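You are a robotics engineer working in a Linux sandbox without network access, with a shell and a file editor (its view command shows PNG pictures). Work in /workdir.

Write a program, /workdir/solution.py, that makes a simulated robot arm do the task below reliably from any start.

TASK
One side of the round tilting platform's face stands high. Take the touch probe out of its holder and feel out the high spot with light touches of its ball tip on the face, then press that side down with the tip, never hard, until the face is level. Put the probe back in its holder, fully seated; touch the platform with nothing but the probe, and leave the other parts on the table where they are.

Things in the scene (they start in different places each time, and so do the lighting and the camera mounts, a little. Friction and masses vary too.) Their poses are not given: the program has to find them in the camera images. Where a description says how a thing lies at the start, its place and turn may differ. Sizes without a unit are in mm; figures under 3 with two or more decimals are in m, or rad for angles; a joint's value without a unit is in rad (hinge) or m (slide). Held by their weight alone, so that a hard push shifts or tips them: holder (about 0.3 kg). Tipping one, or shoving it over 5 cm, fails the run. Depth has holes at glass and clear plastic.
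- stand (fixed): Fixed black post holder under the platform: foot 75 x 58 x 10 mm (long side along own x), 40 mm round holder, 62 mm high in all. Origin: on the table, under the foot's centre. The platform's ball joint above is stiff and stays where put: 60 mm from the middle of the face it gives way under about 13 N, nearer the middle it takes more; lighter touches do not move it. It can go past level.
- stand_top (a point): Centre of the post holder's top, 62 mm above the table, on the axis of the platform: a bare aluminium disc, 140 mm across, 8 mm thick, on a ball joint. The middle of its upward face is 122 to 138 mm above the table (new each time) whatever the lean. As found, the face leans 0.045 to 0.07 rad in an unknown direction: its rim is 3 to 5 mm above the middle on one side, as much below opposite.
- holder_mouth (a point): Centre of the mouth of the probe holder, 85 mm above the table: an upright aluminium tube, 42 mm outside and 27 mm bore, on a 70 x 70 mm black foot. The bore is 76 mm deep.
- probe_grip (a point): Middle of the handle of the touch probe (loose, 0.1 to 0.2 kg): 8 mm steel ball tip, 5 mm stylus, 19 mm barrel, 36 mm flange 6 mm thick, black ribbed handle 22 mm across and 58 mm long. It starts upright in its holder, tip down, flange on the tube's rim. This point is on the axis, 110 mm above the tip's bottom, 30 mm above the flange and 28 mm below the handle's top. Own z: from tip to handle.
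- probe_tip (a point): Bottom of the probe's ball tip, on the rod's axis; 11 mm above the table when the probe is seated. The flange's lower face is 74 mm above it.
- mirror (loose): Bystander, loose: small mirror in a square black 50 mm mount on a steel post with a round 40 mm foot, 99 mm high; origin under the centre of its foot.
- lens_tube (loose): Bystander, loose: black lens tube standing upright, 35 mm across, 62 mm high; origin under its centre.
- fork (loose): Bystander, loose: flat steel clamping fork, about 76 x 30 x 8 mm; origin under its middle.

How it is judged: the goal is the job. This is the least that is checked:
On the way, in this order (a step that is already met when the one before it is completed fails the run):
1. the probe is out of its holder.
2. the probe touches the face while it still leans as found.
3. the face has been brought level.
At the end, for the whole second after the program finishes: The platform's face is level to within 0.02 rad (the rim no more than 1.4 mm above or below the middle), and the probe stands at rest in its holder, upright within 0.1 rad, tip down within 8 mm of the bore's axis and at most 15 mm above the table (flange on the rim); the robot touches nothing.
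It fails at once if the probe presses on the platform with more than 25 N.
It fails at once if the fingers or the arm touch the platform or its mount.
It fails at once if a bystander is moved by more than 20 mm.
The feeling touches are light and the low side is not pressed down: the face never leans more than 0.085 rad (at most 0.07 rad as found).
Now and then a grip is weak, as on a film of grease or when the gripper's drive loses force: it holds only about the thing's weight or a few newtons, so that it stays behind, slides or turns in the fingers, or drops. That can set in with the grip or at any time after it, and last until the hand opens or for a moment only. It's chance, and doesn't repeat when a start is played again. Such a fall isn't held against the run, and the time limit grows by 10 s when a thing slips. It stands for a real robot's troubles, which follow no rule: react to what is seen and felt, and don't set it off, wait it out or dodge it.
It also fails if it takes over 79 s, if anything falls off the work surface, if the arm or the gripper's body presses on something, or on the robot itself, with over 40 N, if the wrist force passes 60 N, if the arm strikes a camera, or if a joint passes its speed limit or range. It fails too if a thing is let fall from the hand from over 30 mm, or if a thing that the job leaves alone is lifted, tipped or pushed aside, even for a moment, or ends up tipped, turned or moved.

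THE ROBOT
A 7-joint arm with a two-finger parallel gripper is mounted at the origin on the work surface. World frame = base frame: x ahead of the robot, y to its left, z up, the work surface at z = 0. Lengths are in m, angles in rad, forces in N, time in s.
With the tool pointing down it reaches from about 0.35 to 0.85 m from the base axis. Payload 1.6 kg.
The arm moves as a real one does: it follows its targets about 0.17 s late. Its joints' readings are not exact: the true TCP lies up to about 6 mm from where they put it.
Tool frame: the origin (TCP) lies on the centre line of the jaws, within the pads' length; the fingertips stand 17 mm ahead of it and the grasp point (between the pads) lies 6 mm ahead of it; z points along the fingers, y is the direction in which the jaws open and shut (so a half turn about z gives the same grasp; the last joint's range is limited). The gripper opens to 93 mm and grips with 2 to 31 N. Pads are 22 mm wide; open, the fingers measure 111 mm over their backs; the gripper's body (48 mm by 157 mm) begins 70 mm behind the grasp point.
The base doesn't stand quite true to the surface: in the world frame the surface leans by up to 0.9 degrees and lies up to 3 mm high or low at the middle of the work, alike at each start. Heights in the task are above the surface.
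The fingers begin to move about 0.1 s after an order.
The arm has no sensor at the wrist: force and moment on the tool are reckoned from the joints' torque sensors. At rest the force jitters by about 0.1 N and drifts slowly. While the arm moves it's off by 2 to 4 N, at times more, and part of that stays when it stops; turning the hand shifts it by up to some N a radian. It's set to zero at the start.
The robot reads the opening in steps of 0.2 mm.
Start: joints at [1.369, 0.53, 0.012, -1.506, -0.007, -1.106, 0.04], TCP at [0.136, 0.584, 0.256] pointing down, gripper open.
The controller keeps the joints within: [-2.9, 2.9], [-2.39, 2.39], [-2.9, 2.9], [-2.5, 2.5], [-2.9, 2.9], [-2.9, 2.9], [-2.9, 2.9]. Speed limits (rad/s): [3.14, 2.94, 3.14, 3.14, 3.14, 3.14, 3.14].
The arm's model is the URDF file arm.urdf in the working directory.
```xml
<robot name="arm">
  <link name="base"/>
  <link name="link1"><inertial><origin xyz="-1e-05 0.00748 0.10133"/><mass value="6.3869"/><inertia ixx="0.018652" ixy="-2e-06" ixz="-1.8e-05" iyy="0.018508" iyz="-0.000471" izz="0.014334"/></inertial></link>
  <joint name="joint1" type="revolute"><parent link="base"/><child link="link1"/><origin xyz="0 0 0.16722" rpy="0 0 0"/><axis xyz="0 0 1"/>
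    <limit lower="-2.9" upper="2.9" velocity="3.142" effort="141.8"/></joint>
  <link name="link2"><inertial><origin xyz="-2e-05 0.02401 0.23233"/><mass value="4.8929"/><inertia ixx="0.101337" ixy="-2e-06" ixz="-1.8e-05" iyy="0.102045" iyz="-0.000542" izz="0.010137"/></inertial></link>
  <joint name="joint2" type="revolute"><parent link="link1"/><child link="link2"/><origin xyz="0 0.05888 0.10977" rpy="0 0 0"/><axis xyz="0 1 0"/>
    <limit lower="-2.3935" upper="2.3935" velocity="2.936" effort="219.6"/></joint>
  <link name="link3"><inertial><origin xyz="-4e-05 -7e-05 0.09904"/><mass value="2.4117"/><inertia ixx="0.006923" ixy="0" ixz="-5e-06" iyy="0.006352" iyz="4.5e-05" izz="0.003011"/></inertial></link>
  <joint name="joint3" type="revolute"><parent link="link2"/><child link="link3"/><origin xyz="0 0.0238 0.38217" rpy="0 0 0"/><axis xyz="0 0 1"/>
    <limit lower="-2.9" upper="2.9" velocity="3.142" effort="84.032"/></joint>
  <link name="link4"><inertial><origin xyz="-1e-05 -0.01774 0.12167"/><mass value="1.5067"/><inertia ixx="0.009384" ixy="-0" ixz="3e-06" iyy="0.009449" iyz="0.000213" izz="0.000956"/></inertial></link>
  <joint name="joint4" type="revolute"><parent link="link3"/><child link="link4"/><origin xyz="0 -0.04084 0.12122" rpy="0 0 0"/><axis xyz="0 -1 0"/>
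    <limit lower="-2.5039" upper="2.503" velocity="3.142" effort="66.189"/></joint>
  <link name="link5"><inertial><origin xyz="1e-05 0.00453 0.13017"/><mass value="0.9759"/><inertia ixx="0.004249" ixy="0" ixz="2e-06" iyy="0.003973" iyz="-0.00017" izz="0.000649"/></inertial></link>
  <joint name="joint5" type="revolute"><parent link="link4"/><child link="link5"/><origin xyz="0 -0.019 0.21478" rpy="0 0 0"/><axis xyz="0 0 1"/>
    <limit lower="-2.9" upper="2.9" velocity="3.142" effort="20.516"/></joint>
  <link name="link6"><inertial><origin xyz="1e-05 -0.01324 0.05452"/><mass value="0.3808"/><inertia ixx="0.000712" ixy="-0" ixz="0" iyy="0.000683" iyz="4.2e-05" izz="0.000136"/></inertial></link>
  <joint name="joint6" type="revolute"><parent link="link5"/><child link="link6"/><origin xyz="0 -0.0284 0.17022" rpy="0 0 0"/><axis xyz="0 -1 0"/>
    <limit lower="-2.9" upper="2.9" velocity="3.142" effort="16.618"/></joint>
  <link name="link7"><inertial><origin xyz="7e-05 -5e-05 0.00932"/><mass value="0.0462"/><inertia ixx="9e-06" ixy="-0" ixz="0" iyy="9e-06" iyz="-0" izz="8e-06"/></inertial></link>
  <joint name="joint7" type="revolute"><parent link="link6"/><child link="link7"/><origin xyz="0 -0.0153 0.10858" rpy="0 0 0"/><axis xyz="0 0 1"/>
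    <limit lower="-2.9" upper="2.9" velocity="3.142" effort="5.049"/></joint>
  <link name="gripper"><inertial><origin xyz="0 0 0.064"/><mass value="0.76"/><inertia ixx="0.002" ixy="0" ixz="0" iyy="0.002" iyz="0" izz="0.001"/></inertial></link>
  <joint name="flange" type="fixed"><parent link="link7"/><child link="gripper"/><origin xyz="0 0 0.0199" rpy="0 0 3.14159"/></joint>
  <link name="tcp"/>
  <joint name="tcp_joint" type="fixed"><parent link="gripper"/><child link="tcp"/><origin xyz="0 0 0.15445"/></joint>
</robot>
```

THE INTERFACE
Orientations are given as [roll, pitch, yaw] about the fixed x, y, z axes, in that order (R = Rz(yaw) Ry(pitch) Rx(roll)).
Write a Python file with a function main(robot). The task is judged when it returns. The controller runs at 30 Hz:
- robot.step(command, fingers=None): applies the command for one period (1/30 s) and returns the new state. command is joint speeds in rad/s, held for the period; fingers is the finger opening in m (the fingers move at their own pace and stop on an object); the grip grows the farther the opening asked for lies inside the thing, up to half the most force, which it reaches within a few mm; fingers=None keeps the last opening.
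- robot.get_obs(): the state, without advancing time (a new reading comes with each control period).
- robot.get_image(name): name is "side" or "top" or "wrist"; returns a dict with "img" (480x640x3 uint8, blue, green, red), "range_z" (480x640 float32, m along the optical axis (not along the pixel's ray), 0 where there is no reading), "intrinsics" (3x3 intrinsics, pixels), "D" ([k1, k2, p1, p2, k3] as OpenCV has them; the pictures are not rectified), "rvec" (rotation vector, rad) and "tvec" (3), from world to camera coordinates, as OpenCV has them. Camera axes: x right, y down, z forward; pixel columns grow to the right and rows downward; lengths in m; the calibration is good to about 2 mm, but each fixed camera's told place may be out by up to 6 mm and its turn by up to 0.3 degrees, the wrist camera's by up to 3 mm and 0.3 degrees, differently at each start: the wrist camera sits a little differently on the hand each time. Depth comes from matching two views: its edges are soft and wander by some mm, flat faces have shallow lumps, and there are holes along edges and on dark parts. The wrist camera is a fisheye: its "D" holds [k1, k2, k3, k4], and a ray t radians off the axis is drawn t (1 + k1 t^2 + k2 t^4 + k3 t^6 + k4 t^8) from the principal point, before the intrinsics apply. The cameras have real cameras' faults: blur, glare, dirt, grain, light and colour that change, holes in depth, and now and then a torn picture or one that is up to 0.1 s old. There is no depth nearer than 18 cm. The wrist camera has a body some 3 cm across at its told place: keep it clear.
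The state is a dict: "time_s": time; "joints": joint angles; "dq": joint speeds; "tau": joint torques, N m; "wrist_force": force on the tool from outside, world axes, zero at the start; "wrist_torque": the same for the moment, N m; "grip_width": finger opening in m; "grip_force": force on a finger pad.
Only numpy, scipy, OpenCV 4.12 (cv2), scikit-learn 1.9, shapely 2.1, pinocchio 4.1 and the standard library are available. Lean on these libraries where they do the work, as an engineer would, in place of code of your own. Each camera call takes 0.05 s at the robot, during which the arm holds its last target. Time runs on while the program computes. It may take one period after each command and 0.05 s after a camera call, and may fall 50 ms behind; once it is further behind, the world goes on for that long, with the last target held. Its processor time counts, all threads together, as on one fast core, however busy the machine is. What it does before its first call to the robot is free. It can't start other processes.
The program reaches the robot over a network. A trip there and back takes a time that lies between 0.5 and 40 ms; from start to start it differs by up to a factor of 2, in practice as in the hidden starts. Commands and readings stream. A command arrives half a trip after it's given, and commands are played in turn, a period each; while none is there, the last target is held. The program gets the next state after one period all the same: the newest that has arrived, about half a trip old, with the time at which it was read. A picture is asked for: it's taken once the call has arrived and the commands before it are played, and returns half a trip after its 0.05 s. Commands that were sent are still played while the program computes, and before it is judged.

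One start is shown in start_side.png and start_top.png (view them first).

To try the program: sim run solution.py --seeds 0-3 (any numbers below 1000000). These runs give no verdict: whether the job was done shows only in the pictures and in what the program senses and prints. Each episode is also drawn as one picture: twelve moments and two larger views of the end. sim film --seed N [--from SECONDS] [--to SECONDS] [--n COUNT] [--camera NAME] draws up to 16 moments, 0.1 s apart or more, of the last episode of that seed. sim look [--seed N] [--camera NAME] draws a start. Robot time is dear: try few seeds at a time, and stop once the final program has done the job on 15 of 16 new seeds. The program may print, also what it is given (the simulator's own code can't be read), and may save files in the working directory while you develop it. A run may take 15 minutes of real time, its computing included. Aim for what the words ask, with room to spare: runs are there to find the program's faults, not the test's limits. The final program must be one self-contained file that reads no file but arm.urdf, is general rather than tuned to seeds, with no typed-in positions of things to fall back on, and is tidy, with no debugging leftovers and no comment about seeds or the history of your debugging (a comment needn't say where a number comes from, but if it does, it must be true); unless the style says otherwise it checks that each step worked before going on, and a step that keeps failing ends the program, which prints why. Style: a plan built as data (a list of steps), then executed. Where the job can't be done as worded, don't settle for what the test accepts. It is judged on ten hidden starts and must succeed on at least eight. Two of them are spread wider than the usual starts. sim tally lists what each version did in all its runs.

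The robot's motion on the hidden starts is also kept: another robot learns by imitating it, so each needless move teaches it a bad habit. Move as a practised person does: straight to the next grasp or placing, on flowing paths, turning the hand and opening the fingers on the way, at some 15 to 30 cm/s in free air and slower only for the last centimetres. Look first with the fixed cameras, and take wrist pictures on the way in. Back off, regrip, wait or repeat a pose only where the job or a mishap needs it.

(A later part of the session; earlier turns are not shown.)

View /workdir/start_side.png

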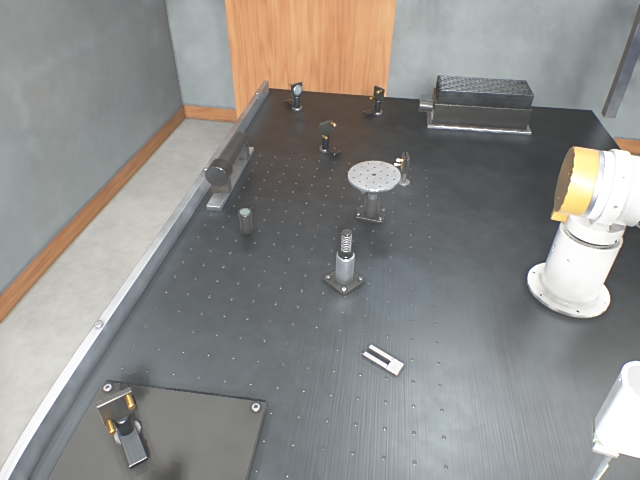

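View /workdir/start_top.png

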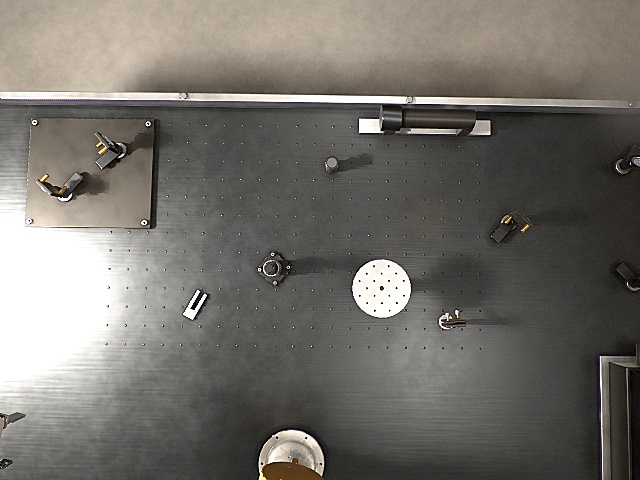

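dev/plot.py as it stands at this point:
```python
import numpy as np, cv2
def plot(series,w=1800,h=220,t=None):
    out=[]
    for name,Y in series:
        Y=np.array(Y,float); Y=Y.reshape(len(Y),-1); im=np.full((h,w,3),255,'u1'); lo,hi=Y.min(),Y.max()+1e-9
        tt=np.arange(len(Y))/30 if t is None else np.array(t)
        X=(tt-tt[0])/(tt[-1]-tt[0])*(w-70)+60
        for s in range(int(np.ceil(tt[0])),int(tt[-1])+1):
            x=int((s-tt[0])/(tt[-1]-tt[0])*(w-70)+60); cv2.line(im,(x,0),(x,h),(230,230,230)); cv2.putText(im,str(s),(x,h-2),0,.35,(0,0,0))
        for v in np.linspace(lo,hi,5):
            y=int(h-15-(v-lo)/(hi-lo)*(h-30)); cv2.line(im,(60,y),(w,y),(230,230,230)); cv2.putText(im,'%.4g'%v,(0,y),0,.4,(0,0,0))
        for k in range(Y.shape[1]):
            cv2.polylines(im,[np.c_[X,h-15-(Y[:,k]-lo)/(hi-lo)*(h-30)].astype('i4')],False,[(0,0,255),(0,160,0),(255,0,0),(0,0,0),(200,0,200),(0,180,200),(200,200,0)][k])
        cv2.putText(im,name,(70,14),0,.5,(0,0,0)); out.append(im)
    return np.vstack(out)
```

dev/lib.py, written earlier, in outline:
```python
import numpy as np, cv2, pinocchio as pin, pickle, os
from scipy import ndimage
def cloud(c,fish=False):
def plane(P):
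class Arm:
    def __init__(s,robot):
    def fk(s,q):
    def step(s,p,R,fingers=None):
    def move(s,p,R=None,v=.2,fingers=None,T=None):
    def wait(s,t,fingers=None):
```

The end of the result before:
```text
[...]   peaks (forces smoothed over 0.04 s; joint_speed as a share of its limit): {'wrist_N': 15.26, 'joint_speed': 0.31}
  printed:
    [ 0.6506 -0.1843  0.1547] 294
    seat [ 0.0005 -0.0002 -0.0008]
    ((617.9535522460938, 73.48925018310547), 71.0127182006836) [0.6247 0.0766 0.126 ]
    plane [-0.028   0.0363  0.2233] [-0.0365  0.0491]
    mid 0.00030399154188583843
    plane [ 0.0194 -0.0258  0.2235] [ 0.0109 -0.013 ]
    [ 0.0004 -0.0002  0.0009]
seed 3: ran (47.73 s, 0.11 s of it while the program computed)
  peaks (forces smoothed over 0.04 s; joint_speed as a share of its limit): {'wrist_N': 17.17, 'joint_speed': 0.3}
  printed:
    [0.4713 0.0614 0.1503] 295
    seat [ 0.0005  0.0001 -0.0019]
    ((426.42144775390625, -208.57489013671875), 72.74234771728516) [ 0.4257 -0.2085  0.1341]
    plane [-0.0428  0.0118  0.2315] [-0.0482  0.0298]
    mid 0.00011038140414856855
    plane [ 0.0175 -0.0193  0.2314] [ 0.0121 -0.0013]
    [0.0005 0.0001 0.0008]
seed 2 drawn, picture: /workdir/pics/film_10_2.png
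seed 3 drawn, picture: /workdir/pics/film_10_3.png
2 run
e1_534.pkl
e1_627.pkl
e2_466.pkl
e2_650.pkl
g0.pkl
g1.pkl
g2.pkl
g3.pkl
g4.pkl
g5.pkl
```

```bash
cd /workdir; cat > dev/v5.py <<'E'
import pickle,sys; sys.path.insert(0,'dev')
from plot import *
from lib import *
np.set_printoptions(precision=4,suppress=True,linewidth=170)
o=[]
for f in ['650','466']:
  D=pickle.load(open(f'data/e2_{f}.pkl','rb')); L=[l for l in D['log'] if l['tag']=='press']; g=lambda k:np.array([l[k] for l in L])
  o.append(plot([('F',g('wrist_force')),('z',np.c_[g('p')[:,2],g('x')[:,2],g('x')[:,2]+7e-5*g('wrist_force')[:,2]]),('xy',(g('x')-g('p'))[:,:2])],t=g('time_s'),w=900,h=300))
  for l in L[::4]: print('%.2f %.2f %.2f'%(l['p'][2]*1e3,l['x'][2]*1e3,l['wrist_force'][2]),end=' | ')
  print(D['co'])
  for p in D['pics']:
    if p['tag'] not in('t','over'):continue
    W=cloud(p,True); c2=plane(W); h=W[:,2]-W[:,:2]@c2[:2]-c2[2]
    c=np.array([.618,.0735] if f=='650' else [.4264,-.2085]); Q=W[(h>.11)&(h<.146)&(np.linalg.norm(W[:,:2]-c,axis=1)<.063)]
    A=np.c_[Q[:,:2]-c,np.ones(len(Q))]; w=np.ones(len(Q),bool)
    for t in(.003,.002,.002): k=np.linalg.lstsq(A[w],Q[w,2],rcond=None)[0]; w=abs(Q[:,2]-A@k)<t
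    print(p['tag'],c2[:2],k,k[:2]-c2[:2],w.sum())
  L=[l for l in D['log'] if l['tag'] in('seat','close','ins')]
  o[-1]=np.vstack([o[-1],plot([('F',g('wrist_force')),('z',np.clip(g('x')[:,2],0,.13))],w=900)])
cv2.imwrite('pics/a.png',np.hstack(o))
E
python3 dev/v5.py
```

View /workdir/pics/a.png

```text
236.47 236.73 -0.99 | 235.53 238.94 -0.89 | 234.60 237.04 -0.78 | 233.67 235.21 -0.63 | 232.73 234.37 -0.07 | 231.80 233.62 -0.54 | 230.87 232.70 -0.82 | 229.93 231.75 -1.30 | 229.00 230.82 -0.91 | 228.07 229.89 -0.80 | 227.13 228.96 -0.58 | 226.20 228.03 -0.66 | 225.27 227.09 -0.14 | 224.33 226.20 0.78 | 223.80 225.83 3.94 | 223.40 225.54 6.98 | 223.00 225.40 8.03 | 222.60 225.28 9.87 | 222.20 225.16 11.21 | 221.80 225.03 12.73 | 221.40 224.91 13.96 | 221.00 224.68 14.16 | 220.60 224.36 14.31 | 220.20 223.99 14.82 | 219.80 223.62 14.93 | 219.40 223.23 15.02 | 219.00 222.85 15.14 | 218.60 222.46 15.05 | 218.20 222.08 14.97 | 217.80 221.69 15.13 | 217.40 221.30 15.46 | 217.30 220.91 15.24 | 217.30 220.64 14.57 | 217.30 220.54 14.42 | 217.80 220.52 14.58 | 218.47 220.52 14.67 | 219.13 220.53 14.31 | 219.80 220.67 12.56 | 220.47 220.88 10.18 | 221.13 221.08 7.52 | 221.80 221.30 5.32 | 222.47 221.58 2.26 | 223.13 221.89 0.06 | 223.80 222.67 -0.79 | 224.47 223.88 -0.82 | 225.41 224.81 -0.69 | 231.12 225.95 -1.37 | [ 0.0086 -0.0127 -0.0055]
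over [ 0.0105 -0.0109] [-0.0277  0.0382  0.1265] [-0.0381  0.0491] 6255
t [ 0.0107 -0.0113] [-0.0272  0.0373  0.1265] [-0.0379  0.0486] 8560
t [ 0.0109 -0.0118] [-0.0269  0.0365  0.1265] [-0.0378  0.0483] 3479
t [ 0.0101 -0.011 ] [-0.0281  0.0386  0.1263] [-0.0382  0.0496] 6477
t [ 0.0105 -0.0112] [-0.0277  0.0379  0.1265] [-0.0381  0.0491] 6307
t [ 0.0104 -0.0112] [ 0.0194 -0.0236  0.1265] [ 0.009  -0.0124] 8661
t [ 0.011 -0.012] [ 0.0204 -0.0248  0.1265] [ 0.0094 -0.0129] 3422
t [ 0.0099 -0.0108] [ 0.0194 -0.0225  0.1264] [ 0.0095 -0.0116] 6431
244.55 244.34 -3.73 | 243.62 246.80 -3.16 | 242.69 244.73 -2.85 | 241.75 242.78 -2.23 | 240.82 242.14 -2.21 | 239.89 241.51 -2.35 | 238.95 240.61 -1.97 | 238.02 239.67 -1.96 | 237.09 238.74 -2.01 | 236.15 237.82 -1.92 | 235.22 236.89 -2.15 | 234.29 235.95 -2.36 | 233.35 235.02 -1.98 | 232.42 234.11 -0.97 | 231.89 233.61 3.68 | 231.49 233.29 6.53 | 231.09 233.12 8.29 | 230.69 232.95 10.43 | 230.29 232.77 12.40 | 229.89 232.51 12.81 | 229.49 232.11 12.80 | 229.09 231.71 12.58 | 228.69 231.28 12.87 | 228.29 230.84 12.74 | 227.89 230.40 12.81 | 227.49 229.97 12.36 | 227.09 229.56 12.65 | 227.09 229.15 12.51 | 227.09 228.94 11.99 | 227.09 228.89 11.78 | 227.75 228.88 11.30 | 228.42 228.88 11.22 | 229.09 228.99 9.37 | 229.75 229.32 5.76 | 230.42 229.62 2.59 | 231.09 230.05 -1.18 | 231.75 230.60 -3.06 | 232.42 231.65 -3.26 | 233.09 232.59 -3.46 | 233.75 233.34 -3.45 | 234.42 234.05 -3.63 | 236.27 234.73 -3.71 | 241.98 236.37 -3.72 | [ 0.0054 -0.018  -0.0014]
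over [ 0.0111 -0.0107] [-0.0417  0.0157  0.1356] [-0.0528  0.0264] 6984
t [ 0.011 -0.011] [-0.0418  0.0157  0.1357] [-0.0528  0.0267] 8693
t [ 0.011  -0.0112] [-0.042   0.0148  0.1357] [-0.0529  0.026 ] 3214
t [ 0.0108 -0.0099] [-0.042   0.0164  0.1353] [-0.0528  0.0263] 6674
t [ 0.0109 -0.0105] [-0.0432  0.0162  0.1355] [-0.0541  0.0267] 6321
t [ 0.0111 -0.0111] [ 0.0186 -0.015   0.1356] [ 0.0075 -0.0039] 8728
t [ 0.0111 -0.0113] [ 0.0187 -0.0151  0.1357] [ 0.0076 -0.0038] 3143
t [ 0.0107 -0.0098] [ 0.0173 -0.0138  0.1352] [ 0.0066 -0.0039] 6573
```

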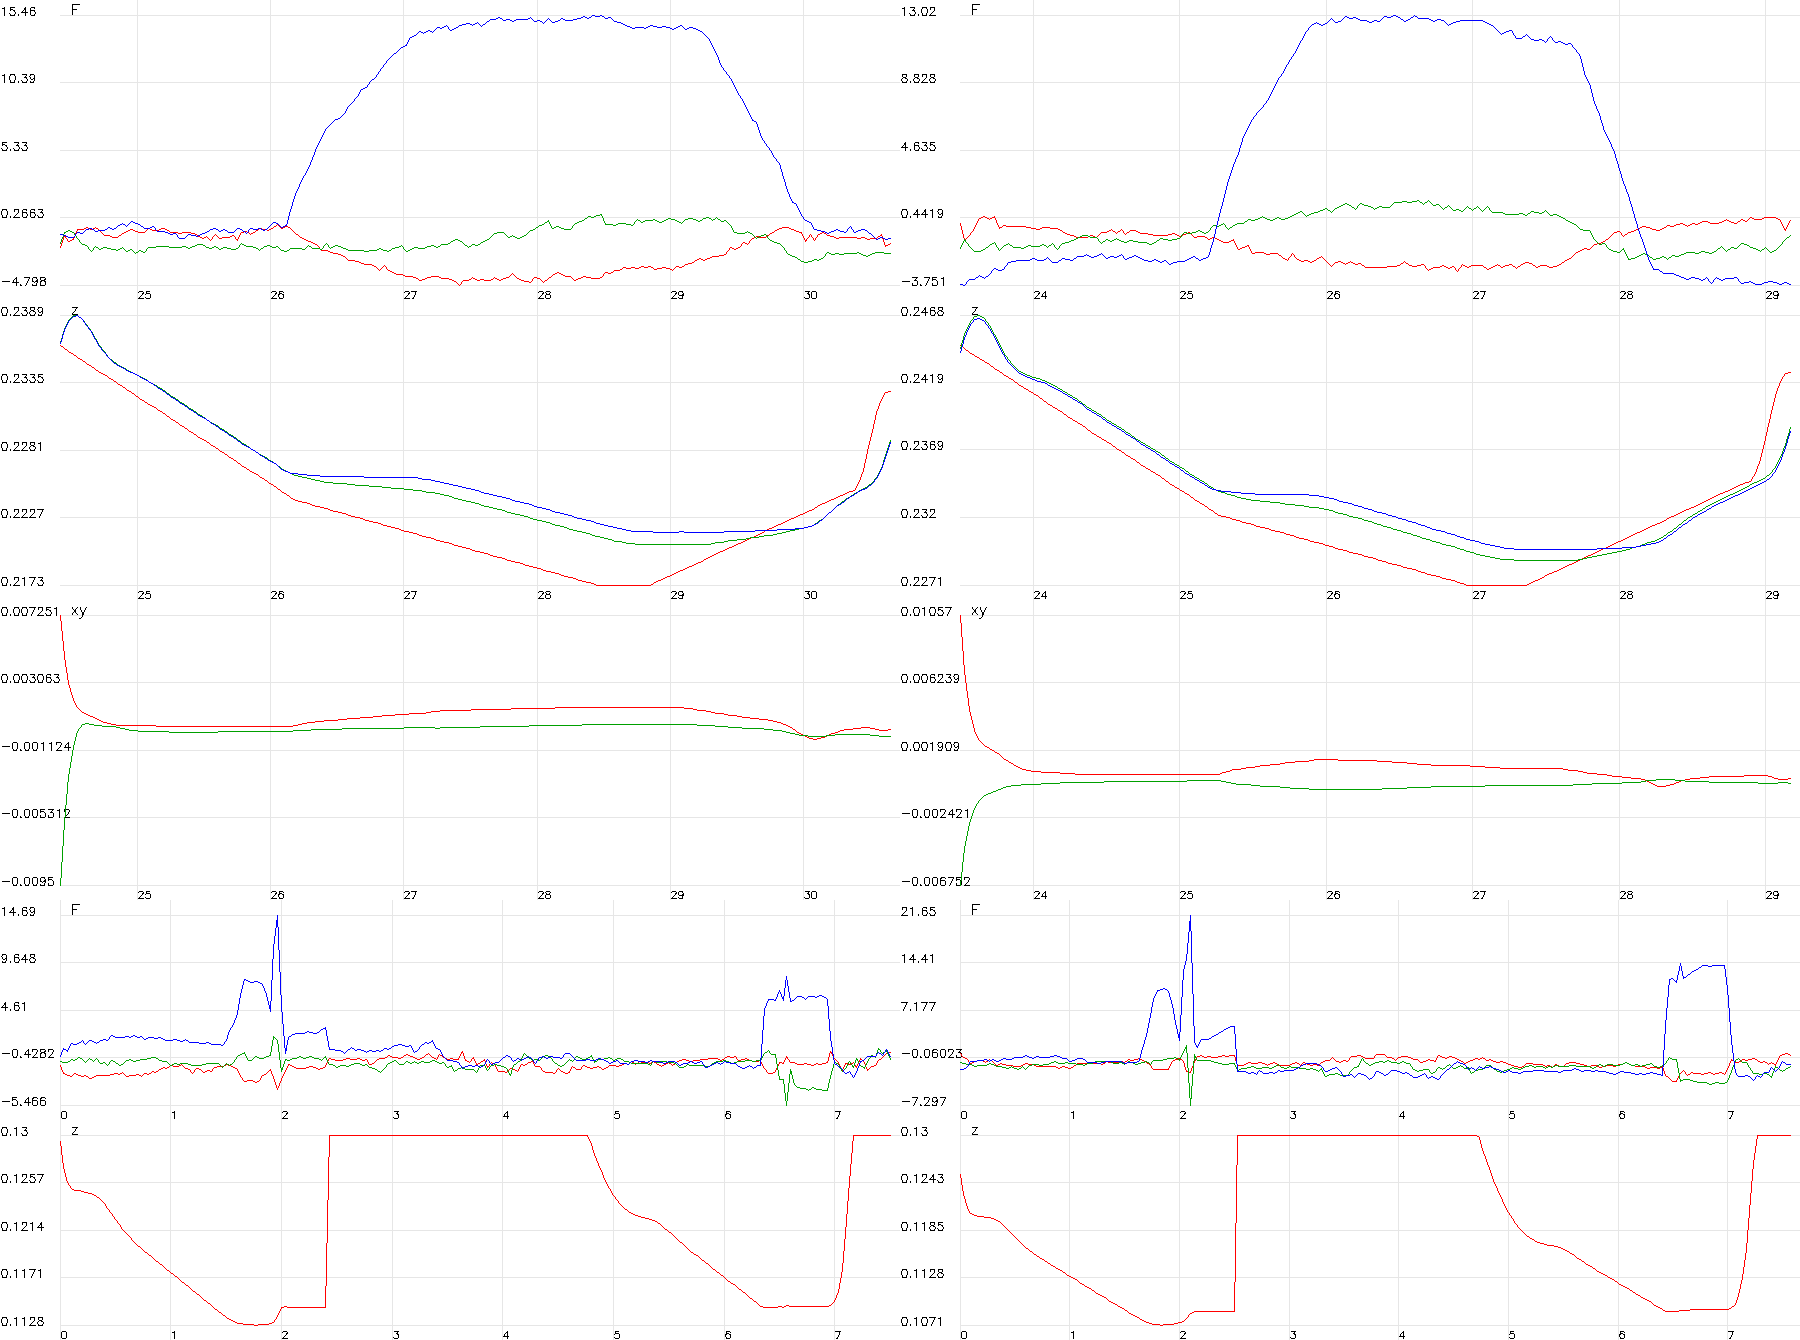

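```bash
cd /workdir; cat > solution.py <<'E'
"""Level the tilting platform with the touch probe, then put the probe back.

The job is the list PLAN. Each step checks its own result; when it fails it names
the steps that put things right, and those are run before the plan goes on.
Lengths are in m. Positions are in the table frame: the base frame, turned and
shifted so that the work surface is z = 0.
"""
from collections import Counter

import cv2
import numpy as np
import pinocchio as pin
from scipy.spatial import cKDTree

DT = 1 / 30
UP = np.array([0.0, 0.0, 1.0])

# The parts.
DISC_RADIUS = 0.070
DISC_HEIGHTS = (0.112, 0.148)       # band that holds the whole face
MOUTH_HEIGHT = 0.085
BORE_RADIUS, TUBE_RADIUS = 0.0135, 0.021
SEATED_TIP = 0.011                  # tip above the table when the probe is seated
FLANGE_TOP = 0.080                  # above the tip
PROBE_LENGTH = 0.138
HANDLE_RADIUS = 0.011
BALL_RADIUS = 0.004

# The robot.
FINGERTIP = 0.017                   # ahead of the TCP
GRASP_POINT = np.array([0.0, 0.0, 0.006])
LAG = 0.17                          # s
GIVE = 0.085e-3                     # m/N that the tip yields unseen by the joints
JOINT_RANGE = np.array([2.9, 2.39, 2.9, 2.5, 2.9, 2.9, 2.9])
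JOINT_SPEED = 2.0
JOINT_EASE = np.array([1, 1, 0.02, 1, 1, 1, 1])     # keeps the elbow upright
OPEN, LOOSE, SHUT = 0.048, 0.027, 0.0

# The way the job is done.
FREE_SPEED, ACCELERATION, TURN_SPEED = 0.28, 0.7, 1.2
CREEP_SPEED = 0.007
LOOK_HEIGHT = 0.225                 # TCP height from which the handle is in depth range
CARRY_HEIGHT = 0.195                # tip height that clears the disc even after a slip
TOUCH_RADIUS, PRESS_RADIUS = 0.052, 0.058
TOUCH_FORCE, BUMP_FORCE, PRESS_LIMIT = 2.2, 7.0, 21.0
LEVEL_ENOUGH = 0.008                # rad
MAX_TRIES = 4


class Failed(Exception):
    """A step did not work. `remedy` replaces it; None means: try it again."""

    def __init__(self, why, remedy=None):
        super().__init__(why)
        self.remedy = remedy


class Dropped(Exception):
    """The probe is no longer between the fingers."""


# ---------------------------------------------------------------- geometry

def unit(v):
    return v / np.linalg.norm(v)


def heading(angle):
    return np.array([np.cos(angle), np.sin(angle), 0.0])


def at_height(point, z):
    return np.array([point[0], point[1], z])


def range_from(points, centre):
    """Horizontal distance."""
    return np.linalg.norm(points[..., :2] - centre[:2], axis=-1)


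def turn_between(a, b):
    return pin.Quaternion.FromTwoVectors(a, b).matrix()


def pointing_down(yaw):
    x = heading(yaw)
    return np.column_stack([x, np.cross(-UP, x), -UP])


def fit_plane(points, tolerances=()):
    """(a, b, c) of z = a x + b y + c, refitted to the points within each tolerance."""
    rows = np.column_stack([points[:, :2], np.ones(len(points))])
    plane = np.linalg.lstsq(rows, points[:, 2], rcond=None)[0]
    for tolerance in tolerances:
        near = np.abs(points[:, 2] - rows @ plane) < tolerance
        plane = np.linalg.lstsq(rows[near], points[near, 2], rcond=None)[0]
    return plane


def plane_z(plane, points):
    return points[..., :2] @ plane[:2] + plane[2]


def find_rings(rings, guess, reach, cell):
    """Common centre of level rings, each given as (points, inner radius, outer radius).

    Also returns how much of each ring's area the points cover, in m^2.
    """
    halo = 5 * cell
    half = int((reach + max(outer for _, _, outer in rings) + halo) / cell) + 1
    edges = (np.arange(-half, half + 2) - 0.5) * cell
    score = 0
    for points, inner, outer in rings:
        xy = points[:, :2] - guess[:2]
        seen = np.histogram2d(xy[:, 0], xy[:, 1], [edges, edges])[0].astype(np.float32)
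        size = int((outer + halo) / cell)
        radius = np.hypot(*np.mgrid[-size:size + 1, -size:size + 1]) * cell
        template = np.where((radius >= inner) & (radius <= outer), 1, -1).astype(np.float32)
        template[radius > outer + halo] = 0
        score = score + cv2.filter2D(seen, -1, template, borderType=cv2.BORDER_CONSTANT)
    score = cv2.GaussianBlur(score, (0, 0), 2)
    best = np.array(np.unravel_index(np.argmax(score), score.shape))
    centre = guess[:2] + (best - half) * cell
    return centre, sum(int((range_from(p, centre) < outer).sum()) for p, _, outer in rings)


def rounded_path(corners, blend):
    """Dense points along a polyline whose corners are cut by up to `blend`."""
    pieces, start = [], corners[0]
    for i in range(1, len(corners) - 1):
        corner, back, ahead = corners[i], start - corners[i], corners[i + 1] - corners[i]
        room = np.linalg.norm(ahead) / (1 if i == len(corners) - 2 else 2)
        enter = corner + unit(back) * min(blend, 0.99 * np.linalg.norm(back))
        leave = corner + unit(ahead) * min(blend, 0.99 * room)
        u = np.linspace(0, 1, 40, endpoint=False)[:, None]
        pieces.append(np.linspace(start, enter, 60, endpoint=False))
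        pieces.append((1 - u) ** 2 * enter + 2 * u * (1 - u) * corner + u ** 2 * leave)
        start = leave
    pieces.append(np.linspace(start, corners[-1], 100))
    return np.vstack(pieces)


def timed_path(corners, speed, start_speed, end_speed, blend):
    """One point per period along the rounded path, and the share of the way done at each."""
    corners = [c for i, c in enumerate(corners)
               if i == 0 or np.linalg.norm(c - corners[i - 1]) > 1e-4]
    if len(corners) == 1:
        return np.array(corners), np.ones(1)
    path = rounded_path(corners, blend)
    ds = np.linalg.norm(np.diff(path, axis=0), axis=1)
    s = np.r_[0, np.cumsum(ds)]
    bend = np.linalg.norm(np.gradient(np.gradient(path, s, axis=0), s, axis=0), axis=1)
    v = np.minimum(speed, np.sqrt(1.5 * ACCELERATION / (bend + 1e-6)))
    v = np.minimum(v, max(end_speed, 0.015) + 6 * (s[-1] - s))     # ease into the goal
    v[0], v[-1] = start_speed, end_speed
    for i in range(1, len(v)):
        v[i] = min(v[i], np.sqrt(v[i - 1] ** 2 + 2 * ACCELERATION * ds[i - 1]))
    for i in range(len(v) - 2, -1, -1):
        v[i] = min(v[i], np.sqrt(v[i + 1] ** 2 + 2 * ACCELERATION * ds[i]))
    t = np.r_[0, np.cumsum(2 * ds / (v[1:] + v[:-1]))]
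    done = np.interp(np.linspace(0, t[-1], int(t[-1] / DT) + 2)[1:], t, s)
    return np.column_stack([np.interp(done, s, axis) for axis in path.T]), done / s[-1]


# ---------------------------------------------------------------- the arm

class Arm:
    """Cartesian moves and guarded moves on top of the joint speed interface."""

    def __init__(self, robot):
        self.model = pin.buildModelFromUrdf("arm.urdf")
        self.data = self.model.createData()
        self.tcp = self.model.getFrameId("tcp")
        self.robot = robot
        self.state = robot.get_obs()
        self.q = np.array(self.state["joints"], float)
        self.holding = False
        self.speed = 0.0
        self.set_frame(pin.SE3.Identity())

    def set_frame(self, table_from_base):
        self.frame = table_from_base
        target = self.pose_at(self.q)
        self.position, self.rotation = target.translation.copy(), target.rotation.copy()

    def pose_at(self, q):
        pin.framesForwardKinematics(self.model, self.data, q)
        return self.frame * self.data.oMf[self.tcp]

    @property
    def measured(self):
        return self.pose_at(np.asarray(self.state["joints"]))

    @property
    def lift_force(self):
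        return self.state["wrist_force"][2]

    def solve(self, q, position, rotation):
        """Joints near q that put the TCP at the pose."""
        for _ in range(3):
            now = self.pose_at(q)
            error = np.r_[now.rotation.T @ (position - now.translation),
                          pin.log3(now.rotation.T @ rotation)]
            jac = pin.computeFrameJacobian(self.model, self.data, q, self.tcp)
            eased = jac * JOINT_EASE
            q = q + eased.T @ np.linalg.solve(eased @ jac.T + 1e-6 * np.eye(6), error)
        return q

    def step(self, position, rotation=None, fingers=None):
        rotation = self.rotation if rotation is None else rotation
        goal = np.clip(self.solve(self.q, position, rotation),
                       0.02 - JOINT_RANGE, JOINT_RANGE - 0.02)
        command = (goal - self.q) / DT
        command /= max(1, np.abs(command).max() / JOINT_SPEED)
        self.q = self.q + command * DT
        self.speed = np.linalg.norm(position - self.position) / DT
        self.position, self.rotation = np.array(position), rotation
        self.state = self.robot.step(command, fingers)
        if self.holding and self.state["grip_width"] < HANDLE_RADIUS:
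            self.holding = False
            raise Dropped("the fingers have closed on nothing")

    def wait(self, seconds, fingers=None):
        for _ in range(round(seconds / DT)):
            self.step(self.position, fingers=fingers)

    def move(self, *corners, rotation=None, speed=FREE_SPEED, end_speed=0.0, blend=0.05,
             fingers=None, guard=None):
        """Flow through the corners. Returns False if an upward push over `guard` N stopped it."""
        corners = [self.position, *corners]
        start = self.rotation
        turn = np.zeros(3) if rotation is None else pin.log3(rotation @ start.T)
        length = np.linalg.norm(np.diff(corners, axis=0), axis=1).sum()
        speed = min(speed, max(length, 1e-3) * TURN_SPEED / (1.5 * np.linalg.norm(turn) + 1e-6))
        unloaded = self.lift_force
        for point, u in zip(*timed_path(corners, speed, self.speed, end_speed, blend)):
            self.step(point, pin.exp3(turn * u * u * (3 - 2 * u)) @ start, fingers)
            if guard and self.lift_force - unloaded > guard:
                self.unload(0.002)
                return False
            unloaded = min(self.lift_force, 0.95 * unloaded + 0.05 * self.lift_force) \
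                if self.lift_force < unloaded - guard_or(guard) else \
                0.97 * unloaded + 0.03 * self.lift_force
        self.speed = end_speed
        return True

    def unload(self, gap):
        """Take the target back to `gap` above where the hand really is."""
        goal = at_height(self.position, self.measured.translation[2] + gap)
        for point in np.linspace(self.position, goal, 3)[1:]:
            self.step(point)
        self.speed = 0.0

    def feel_down(self, distance, fingers=None):
        """Creep down until something is felt.

        Returns the TCP position at which contact began and the force reading
        just before it, or None if nothing came within `distance`.
        """
        forces = [self.lift_force]
        for _ in range(int(distance / CREEP_SPEED / DT)):
            self.step(self.position - UP * CREEP_SPEED * DT, fingers=fingers)
            forces.append(self.lift_force)
            free = np.median(forces[-20:-4] or forces[:1])
            load = forces[-1] - free
            if load > TOUCH_FORCE and forces[-2] - free > TOUCH_FORCE / 2:
                return self.measured.translation + UP * GIVE * load, free
        return None


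def guard_or(guard):
    return guard or 0


# ---------------------------------------------------------------- the cameras

class View:
    """A depth picture as points in the table frame, with their heights above the surface."""

    rays = {}

    def __init__(self, arm, camera):
        shot = arm.robot.get_image(camera)
        arm.speed = 0.0
        if camera not in self.rays:
            pixels = np.mgrid[:480, :640][::-1].reshape(2, -1).T.astype(np.float32)[:, None]
            undistort = cv2.fisheye.undistortPoints if camera == "wrist" else cv2.undistortPoints
            rays = undistort(np.ascontiguousarray(pixels), shot["intrinsics"], shot["D"])[:, 0]
            self.rays[camera] = np.column_stack([rays, np.ones(len(rays), np.float32)])
        depth = shot["range_z"].ravel()
        pose = arm.frame * pin.SE3(cv2.Rodrigues(shot["rvec"])[0], shot["tvec"]).inverse()
        points = (self.rays[camera] * depth[:, None])[depth > 0] @ pose.rotation.T + pose.translation
        reach = range_from(points, np.zeros(2))
        self.points = points[(reach > 0.2) & (reach < 0.9) & (points[:, 0] > 0.1)
                             & (points[:, 2] > -0.04)]
        table = self.points[self.points[:, 2] < 0.03][::7]
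        if len(table) < 300:
            raise Failed(f"the {camera} camera does not see the table")
        self.floor = fit_plane(table, (0.010, 0.005, 0.004))
        self.heights = self.points[:, 2] - plane_z(self.floor, self.points)
        self.eye = pose.translation.copy()

    def band(self, low, high, centre=None, radius=None):
        """The points between two heights, if wanted only those around a centre."""
        points = self.points[(self.heights > low) & (self.heights < high)]
        return points if centre is None else points[range_from(points, centre) < radius]

    def on_table(self, xy, height):
        return at_height(xy, plane_z(self.floor, xy) + height)


def spot_disc(views):
    """Rough centre of the face, from the fixed cameras."""
    points = np.vstack([view.band(*DISC_HEIGHTS) for view in views])
    if len(points) > 300:
        centre, support = find_rings([(points, 0, DISC_RADIUS)], points.mean(0), 0.6, 0.004)
        if support > 300:
            return at_height(centre, np.median(points[range_from(points, centre) < 0.05, 2]))
    raise Failed("the platform is not to be seen")


def spot_handle(views, disc):
    """Rough place of the upright probe: a slim thing that ends at the handle's height."""
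    top = SEATED_TIP + PROBE_LENGTH
    points = np.vstack([view.band(top - 0.035, top + 0.010) for view in views])
    points = points[range_from(points, disc) > DISC_RADIUS + 0.025]
    if len(points) >= 12:
        handle = cKDTree(points[:, :2])
        taller = cKDTree(np.vstack([view.band(top + 0.015, 0.2) for view in views])[:, :2])
        count = lambda tree, r: tree.query_ball_point(handle.data, r, return_length=True)
        score = 2 * count(handle, 0.02) - count(handle, 0.05) - count(taller, 0.05)
        if score.max() >= 12:
            near = range_from(points, points[np.argmax(score)]) < 0.025
            return at_height(points[near].mean(0), top)
    return None


def see_handle(view, guess):
    """Middle of the handle's top in a wrist picture, if the probe stands in the holder."""
    top = SEATED_TIP + PROBE_LENGTH
    cap = view.band(top - 0.004, top + 0.004, guess, 0.05)
    collar = view.band(MOUTH_HEIGHT - 0.003, MOUTH_HEIGHT + 0.009, guess, 0.06)
    centre, support = find_rings([(cap, 0, HANDLE_RADIUS), (collar, 0, TUBE_RADIUS)],
                                 guess, 0.035, 0.0005)
    if support < 100 or len(view.band(top - 0.045, top + 0.004, centre, 0.016)) < 20:
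        return None
    return view.on_table(centre, top)


def see_mouth(view, guess):
    """Centre of the empty holder's mouth in a wrist picture."""
    rim = view.band(MOUTH_HEIGHT - 0.004, MOUTH_HEIGHT + 0.004, guess, 0.06)
    centre, support = find_rings([(rim, BORE_RADIUS, TUBE_RADIUS)], guess, 0.035, 0.0005)
    return view.on_table(centre, MOUTH_HEIGHT) if support > 80 else None


def see_face(view, guess):
    """Centre and rough plane of the face in a wrist picture."""
    inner = view.band(*DISC_HEIGHTS, guess, 0.055)
    if len(inner) < 500:
        raise Failed("the wrist camera does not see the face")
    plane = fit_plane(inner, (0.004, 0.002))
    points = view.band(*DISC_HEIGHTS, guess, 0.11)
    points = points[np.abs(points[:, 2] - plane_z(plane, points)) < 0.003]
    centre, _ = find_rings([(points, 0, DISC_RADIUS)], guess, 0.03, 0.001)
    return at_height(centre, plane_z(plane, centre)), plane


def see_tip(view, hand, expected, above):
    """The held probe's tip in the tool frame, from the points higher than `above`."""
    points = (view.band(above, 0.5) - hand.translation) @ hand.rotation - GRASP_POINT
    axis = unit(expected - GRASP_POINT)
    along = points @ axis
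    aside = np.linalg.norm(points - np.outer(along, axis), axis=1)
    points = points[(along > 0.04) & (along < 0.16) & (aside < 0.008 + 0.3 * along)]
    if len(points) < 12:
        return None
    length = np.linalg.norm(points, axis=1)
    ball = points[length > np.percentile(length, 85) - BALL_RADIUS]
    front = np.median(ball, axis=0) + GRASP_POINT
    sight = unit(front - hand.actInv(view.eye))
    return front + BALL_RADIUS * (0.7 * sight + unit(front - GRASP_POINT))


# ---------------------------------------------------------------- the job

class Job:
    """What is known about the scene, and the steps that the plan is made of."""

    def __init__(self, robot):
        self.arm = Arm(robot)
        self.upright = None         # hand orientation for the whole job
        self.mouth = None           # centre of the holder's mouth
        self.disc = None            # centre of the face
        self.face = None            # plane of the face
        self.level = np.zeros(2)    # slope that the table has at the platform
        self.tip = None             # the held probe's tip in the tool frame
        self.is_level = False

    def hand_for(self, tip, rotation=None):
        """TCP position that puts the probe's tip at a point."""
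        return tip - (self.arm.rotation if rotation is None else rotation) @ self.tip

    def tip_now(self):
        return self.arm.position + self.arm.rotation @ self.tip

    def lean(self):
        return self.face[:2] - self.level

    def survey(self):
        """Find the table, the platform and the probe with the fixed cameras."""
        arm = self.arm
        arm.set_frame(pin.SE3.Identity())
        views = [View(arm, "top"), View(arm, "side")]
        disc = spot_disc(views)
        handle = spot_handle(views, disc)
        if handle is None:
            raise Failed("the probe is not to be seen")
        floor = np.mean([view.floor for view in views], axis=0)
        arm.set_frame(pin.SE3(turn_between(UP, np.r_[-floor[:2], 1]), floor[2] * UP).inverse())
        self.disc = arm.frame.act(disc)
        self.mouth = at_height(arm.frame.act(handle), MOUTH_HEIGHT)
        middle = self.disc + self.mouth
        self.upright = pointing_down(np.arctan2(middle[1], middle[0]))

    def grasp(self):
        """Take the handle with the fingertips on the flange, which then carries the press."""
        arm = self.arm
        arm.move(at_height(self.mouth, LOOK_HEIGHT + 0.025), at_height(self.mouth, LOOK_HEIGHT),
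                 rotation=self.upright, fingers=OPEN)
        arm.wait(LAG)
        top = see_handle(View(arm, "wrist"), self.mouth)
        if top is None:
            raise Failed("the wrist camera does not see the probe in the holder")
        tip = top - UP * PROBE_LENGTH
        self.mouth = tip + UP * (MOUTH_HEIGHT - SEATED_TIP)
        seat = tip + UP * (FLANGE_TOP + FINGERTIP)
        clear = arm.move(top + UP * 0.035, seat + UP * 0.006, end_speed=CREEP_SPEED,
                         speed=0.15, blend=0.02, guard=BUMP_FORCE)
        contact = clear and arm.feel_down(0.015, fingers=LOOSE)
        if not contact:
            arm.move(arm.position + UP * 0.06, fingers=OPEN)
            raise Failed("the fingertips did not come down on the flange")
        arm.unload(0.0)
        arm.wait(LAG)
        arm.wait(0.3, SHUT)
        if abs(arm.state["grip_width"] - 2 * HANDLE_RADIUS) > 0.003:
            arm.wait(0.3, OPEN)
            arm.move(arm.position + UP * 0.06)
            raise Failed("the fingers did not close on the handle")
        self.tip = arm.rotation.T @ (tip - contact[0])
        arm.holding = True

    def carry_to_face(self):
        """Draw the probe, bring it over the platform and look at both."""
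        arm = self.arm
        over = self.disc + TOUCH_RADIUS * self.touch_directions()[0]
        arm.move(self.hand_for(at_height(self.tip_now(), CARRY_HEIGHT + 0.005)),
                 self.hand_for(at_height(over, CARRY_HEIGHT)),
                 self.hand_for(at_height(over, CARRY_HEIGHT - 0.02)), blend=0.06)
        arm.wait(LAG)
        view = View(arm, "wrist")
        self.disc, self.face = see_face(view, self.disc)
        self.level = view.floor[:2] / 2     # half-way between wrist and fixed cameras
        tip = see_tip(view, arm.measured, self.tip, self.disc[2] + 0.012)
        print("tip", self.tip, tip, "face", self.disc, self.face, view.floor)
        if tip is None or np.linalg.norm(tip - self.tip) > 0.008:
            raise Failed("the probe has slipped in the fingers", REGRIP + [Job.carry_to_face])

    def touch_directions(self):
        """Three ways from the disc's centre; from the first, the hand hides least of the face."""
        yaw = np.arctan2(self.upright[1, 0], self.upright[0, 0])
        return [heading(yaw + np.pi + k * 2 * np.pi / 3) for k in range(3)]

    def touch(self, spot, tolerance):
        """Hop to a spot on the face and feel it. Returns the tip's place and the free force."""
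        arm = self.arm
        here, there = self.tip_now(), at_height(spot, plane_z(self.face, spot))
        hop = max(here[2], there[2]) + 0.014
        start = there + UP * (tolerance + 0.001)
        if here[2] > there[2] + 0.02:
            corners = [there + UP * 0.02, start]
        else:
            corners = [at_height(here, hop), at_height(there, hop), start]
        clear = arm.move(*map(self.hand_for, corners), end_speed=CREEP_SPEED, blend=0.03,
                         speed=0.2, guard=BUMP_FORCE)
        contact = clear and arm.feel_down(2 * tolerance + 0.003)
        if contact:
            tip = contact[0] + arm.rotation @ self.tip
            print("  touch", tip, "off %.2f" % (1e3 * (tip[2] - plane_z(self.face, tip))))
            if abs(tip[2] - plane_z(self.face, tip)) < tolerance:
                return tip, contact[1]
        arm.unload(0.003)
        raise Failed("the face was not felt where it should be", REGRIP + LEVEL)

    def feel(self):
        """Measure the face's lean with three light touches."""
        spots = [self.disc + TOUCH_RADIUS * way for way in self.touch_directions()]
        spots.sort(key=lambda spot: range_from(spot, self.tip_now()))
        touches = []
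        for spot in spots:
            touches.append(self.touch(spot, 0.004)[0])
            self.arm.unload(0.001)
            self.face[2] += touches[-1][2] - plane_z(self.face, touches[-1])
        self.face = fit_plane(np.array(touches))
        self.is_level = np.linalg.norm(self.lean()) < LEVEL_ENOUGH
        print(f"felt a lean of {np.linalg.norm(self.lean()):.4f} rad", self.lean())

    def press(self):
        """Press the high side down to the height of the middle."""
        if self.is_level:
            return
        arm = self.arm
        tip, free = self.touch(self.disc + PRESS_RADIUS * np.r_[unit(self.lean()), 0], 0.003)
        level = np.r_[self.level, plane_z(self.face, self.disc) - self.level @ self.disc[:2]]
        goal = plane_z(level, tip)
        deepest = arm.position[2] - (tip[2] - goal) - 0.008
        while True:
            load = arm.lift_force - free
            left = arm.measured.act(self.tip)[2] + GIVE * load - goal
            speed = 0.006 if load < 8 else np.clip(2 * left, 0.001, 0.004)
            if load > PRESS_LIMIT or arm.position[2] < deepest or (load > 8 and left < speed * 0.25):
                break
            arm.step(arm.position - UP * speed * DT)
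        print("  press load %.1f left %.2f" % (load, left * 1e3))
        arm.unload(0.001)
        self.face = level

    def confirm_level(self):
        if not self.is_level:
            self.feel()
        if not self.is_level:
            raise Failed("the face still leans", [Job.press, Job.confirm_level])

    def put_back(self):
        """Bring the probe over the holder, line it up and lower it until the flange sits."""
        arm = self.arm
        here = self.tip_now()
        hover = self.mouth + UP * 0.055
        corners = [at_height(here, max(here[2], self.disc[2] + 0.045)),
                   at_height(hover, self.disc[2] + 0.045)] if range_from(here, hover) > 0.03 else []
        arm.move(*map(self.hand_for, corners + [hover]))
        arm.wait(LAG)
        view = View(arm, "wrist")
        mouth = see_mouth(view, self.mouth)
        tip = see_tip(view, arm.measured, self.tip, MOUTH_HEIGHT + 0.008)
        print("tip", self.tip, tip, "mouth", self.mouth, mouth)
        if mouth is None or tip is None:
            raise Failed("the wrist camera does not see the tip and the holder's mouth")
        self.mouth = mouth
        if np.linalg.norm(tip - self.tip) < 0.008:
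            tip[2] = self.tip[2]
        self.tip = tip
        seat = self.hand_for(mouth - UP * (MOUTH_HEIGHT - SEATED_TIP))
        clear = arm.move(self.hand_for(mouth + UP * 0.02), seat + UP * 0.005, speed=0.07,
                         end_speed=CREEP_SPEED, blend=0.02, guard=BUMP_FORCE)
        contact = clear and arm.feel_down(0.015)
        if not contact:
            raise Failed("the probe did not slide into the holder")
        print("  seat", contact[0] - seat)
        arm.unload(0.0005)
        arm.wait(LAG)

    def let_go(self):
        """Open, rise clear of the handle and see that the probe stands in the holder."""
        arm = self.arm
        arm.holding = False
        arm.wait(0.3, OPEN)
        arm.move(at_height(arm.position, LOOK_HEIGHT))
        arm.wait(LAG)
        top = see_handle(View(arm, "wrist"), self.mouth)
        print("end", top, self.mouth)
        if top is None or range_from(top, self.mouth) > 0.008:
            raise Failed("the probe does not stand in the holder")


LEVEL = [Job.carry_to_face, Job.feel, Job.press, Job.confirm_level]
REGRIP = [Job.put_back, Job.let_go, Job.grasp]
PLAN = [Job.survey, Job.grasp, *LEVEL, Job.put_back, Job.let_go]


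def main(robot):
    job = Job(robot)
    steps, failures = list(PLAN), Counter()
    while steps:
        step = steps.pop(0)
        try:
            step(job)
            print("%.1f" % job.arm.state["time_s"], step.__name__)
        except Dropped as failure:
            print(f"{step.__name__}: {failure}")
            return
        except Failed as failure:
            print(f"{step.__name__}: {failure}")
            failures[step] += 1
            if failures[step] == MAX_TRIES:
                print(f"giving up: {step.__name__} keeps failing")
                return
            steps[:0] = failure.remedy or [step]
    print("done: the face is level and the probe is back in its holder")
E
python3 - <<'E'
s=open('solution.py').read()
a=s.index("            unloaded = min(self.lift_force, 0.95"); b=s.index("        self.speed = end_speed\n")
s=s[:a]+"            unloaded += 0.03 * (self.lift_force - unloaded)\n"+s[b:]
s=s.replace("def guard_or(guard):\n    return guard or 0\n\n\n","")
open('solution.py','w').write(s)
E
cat > dev/rec.py <<'E'
import numpy as np, pickle, sys, os, traceback
np.set_printoptions(precision=4,suppress=True,linewidth=170)
S={'__name__':'sol'}; exec(compile(open('solution.py').read(),'solution.py','exec'),S)
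class Rec:
    def __init__(s,r,hook=None): s.r=r; s.log=[]; s.pics=[]; s.hook=hook; s.f=None
    def where(s):
        f=sys._getframe(2); n=[]; 
        while f:
            if f.f_code.co_filename=='solution.py': n.append(f.f_code.co_name); s.job=f.f_locals.get('job',getattr(s,'job',None))
            f=f.f_back
        return '/'.join(n[::-1][1:])
    def get_obs(s): return s.r.get_obs()
    def step(s,c,f=None):
        w=s.where(); s.f=s.f if f is None else f
        if s.hook: f=s.hook(s,w,s.f)
        o=s.r.step(c,f); a=s.job.arm; s.log.append(dict(o,tag=w,p=a.position.copy(),x=a.pose_at(o['joints']).translation.copy(),fc=-1 if f is None else f)); return o
    def get_image(s,n):
        c=s.r.get_image(n); s.pics.append(dict(c,n=n,tag=s.where(),obs=s.r.get_obs())); return c
def run(robot,hook=None):
    r=Rec(robot,hook)
    try: S['main'](r)
    except Exception: traceback.print_exc(file=sys.stdout)
    j=r.job
    for n in('top','side','wrist'): r.get_image(n)
    name='data/r_%d_%d.pkl'%(j.disc[0]*100,abs(j.disc[1])*100) if j.disc is not None else 'data/r_x.pkl'
    pickle.dump(dict(log=r.log,pics=r.pics,frame=j.arm.frame.homogeneous,disc=j.disc,mouth=j.mouth),open(name,'wb'))
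    out=[]
    for n in('side','top','wrist'):
      try:
        v=S['View'](j.arm,n); P=v.band(.112,.148,j.disc,.058); out.append((n,S['fit_plane'](P,(.005,.003))[:2]-v.floor[:2],len(P)))
      except Exception as e: pass
    gf=[l['grip_force'] for l in r.log if 'carry' in l['tag'] or 'feel/' in l['tag'] or 'press' in l['tag']]
    print(name,'min grip %.1f'%min(gf or [0]),'VISION lean',out)
def main(robot): run(robot)
E
sim run dev/rec.py --seeds 4-5
```

```text
seed 4: ran (33.33 s, 0.11 s of it while the program computed)
  peaks (forces smoothed over 0.04 s; joint_speed as a share of its limit): {'wrist_N': 14.43, 'joint_speed': 0.23}
  printed:
    0.0 survey
    7.1 grasp
    tip [-0.0005 -0.      0.0998] [0.0005 0.0006 0.1004] face [0.586  0.0057 0.1349] [-0.0438  0.0462  0.1603] [0.0067 0.0047 0.0012]
    9.7 carry_to_face
      touch [0.5359 0.0178 0.1371] off -0.54
      touch [ 0.6011 -0.0443  0.1319] off 0.46
      touch [0.6224 0.0433 0.1344] off -0.59
    felt a lean of 0.0596 rad [-0.0467  0.0369]
    15.7 feel
      touch [0.541  0.0416 0.1378] off -0.05
      press load 15.0 left 0.25
    19.0 press
      touch [0.5359 0.0179 0.1345] off 0.17
      touch [0.6225 0.0433 0.1346] off -0.31
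      touch [ 0.6011 -0.0444  0.1341] off -0.17
    felt a lean of 0.0054 rad [-0.0044  0.003 ]
    24.9 confirm_level
    tip [-0.0005 -0.      0.0998] [-0.0011 -0.0001  0.1021] mouth [ 0.6369 -0.3028  0.0914] [ 0.6374 -0.3023  0.0914]
      seat [ 0.0003 -0.0003  0.0001]
    30.1 put_back
    end [ 0.6374 -0.3023  0.1554] [ 0.6374 -0.3023  0.0914]
    31.6 let_go
    done: the face is level and the probe is back in its holder
    data/r_58_0.pkl min grip 16.9 VISION lean [('side', array([ 0.0309, -0.0063]), 1287), ('top', array([-0.0065,  0.0054]), 1712), ('wrist', array([0.0002, 0.0038]), 330)]
seed 5: ran (8.65 s, 0.23 s of it while the program computed)
  peaks (forces smoothed over 0.04 s; joint_speed as a share of its limit): {'wrist_N': 6.35, 'joint_speed': 0.18}
  printed:
    0.0 survey
    6.4 grasp
    carry_to_face: the fingers have closed on nothing
    data/r_44_30.pkl min grip 0.0 VISION lean [('side', array([-0.037 ,  0.0427]), 655), ('top', array([-0.0267,  0.0617]), 1762), ('wrist', array([-0.0054, -0.0022]), 0)]
seed 4 drawn, picture: /workdir/pics/film_12_4.png
seed 5 drawn, picture: /workdir/pics/film_12_5.png
2 run
```

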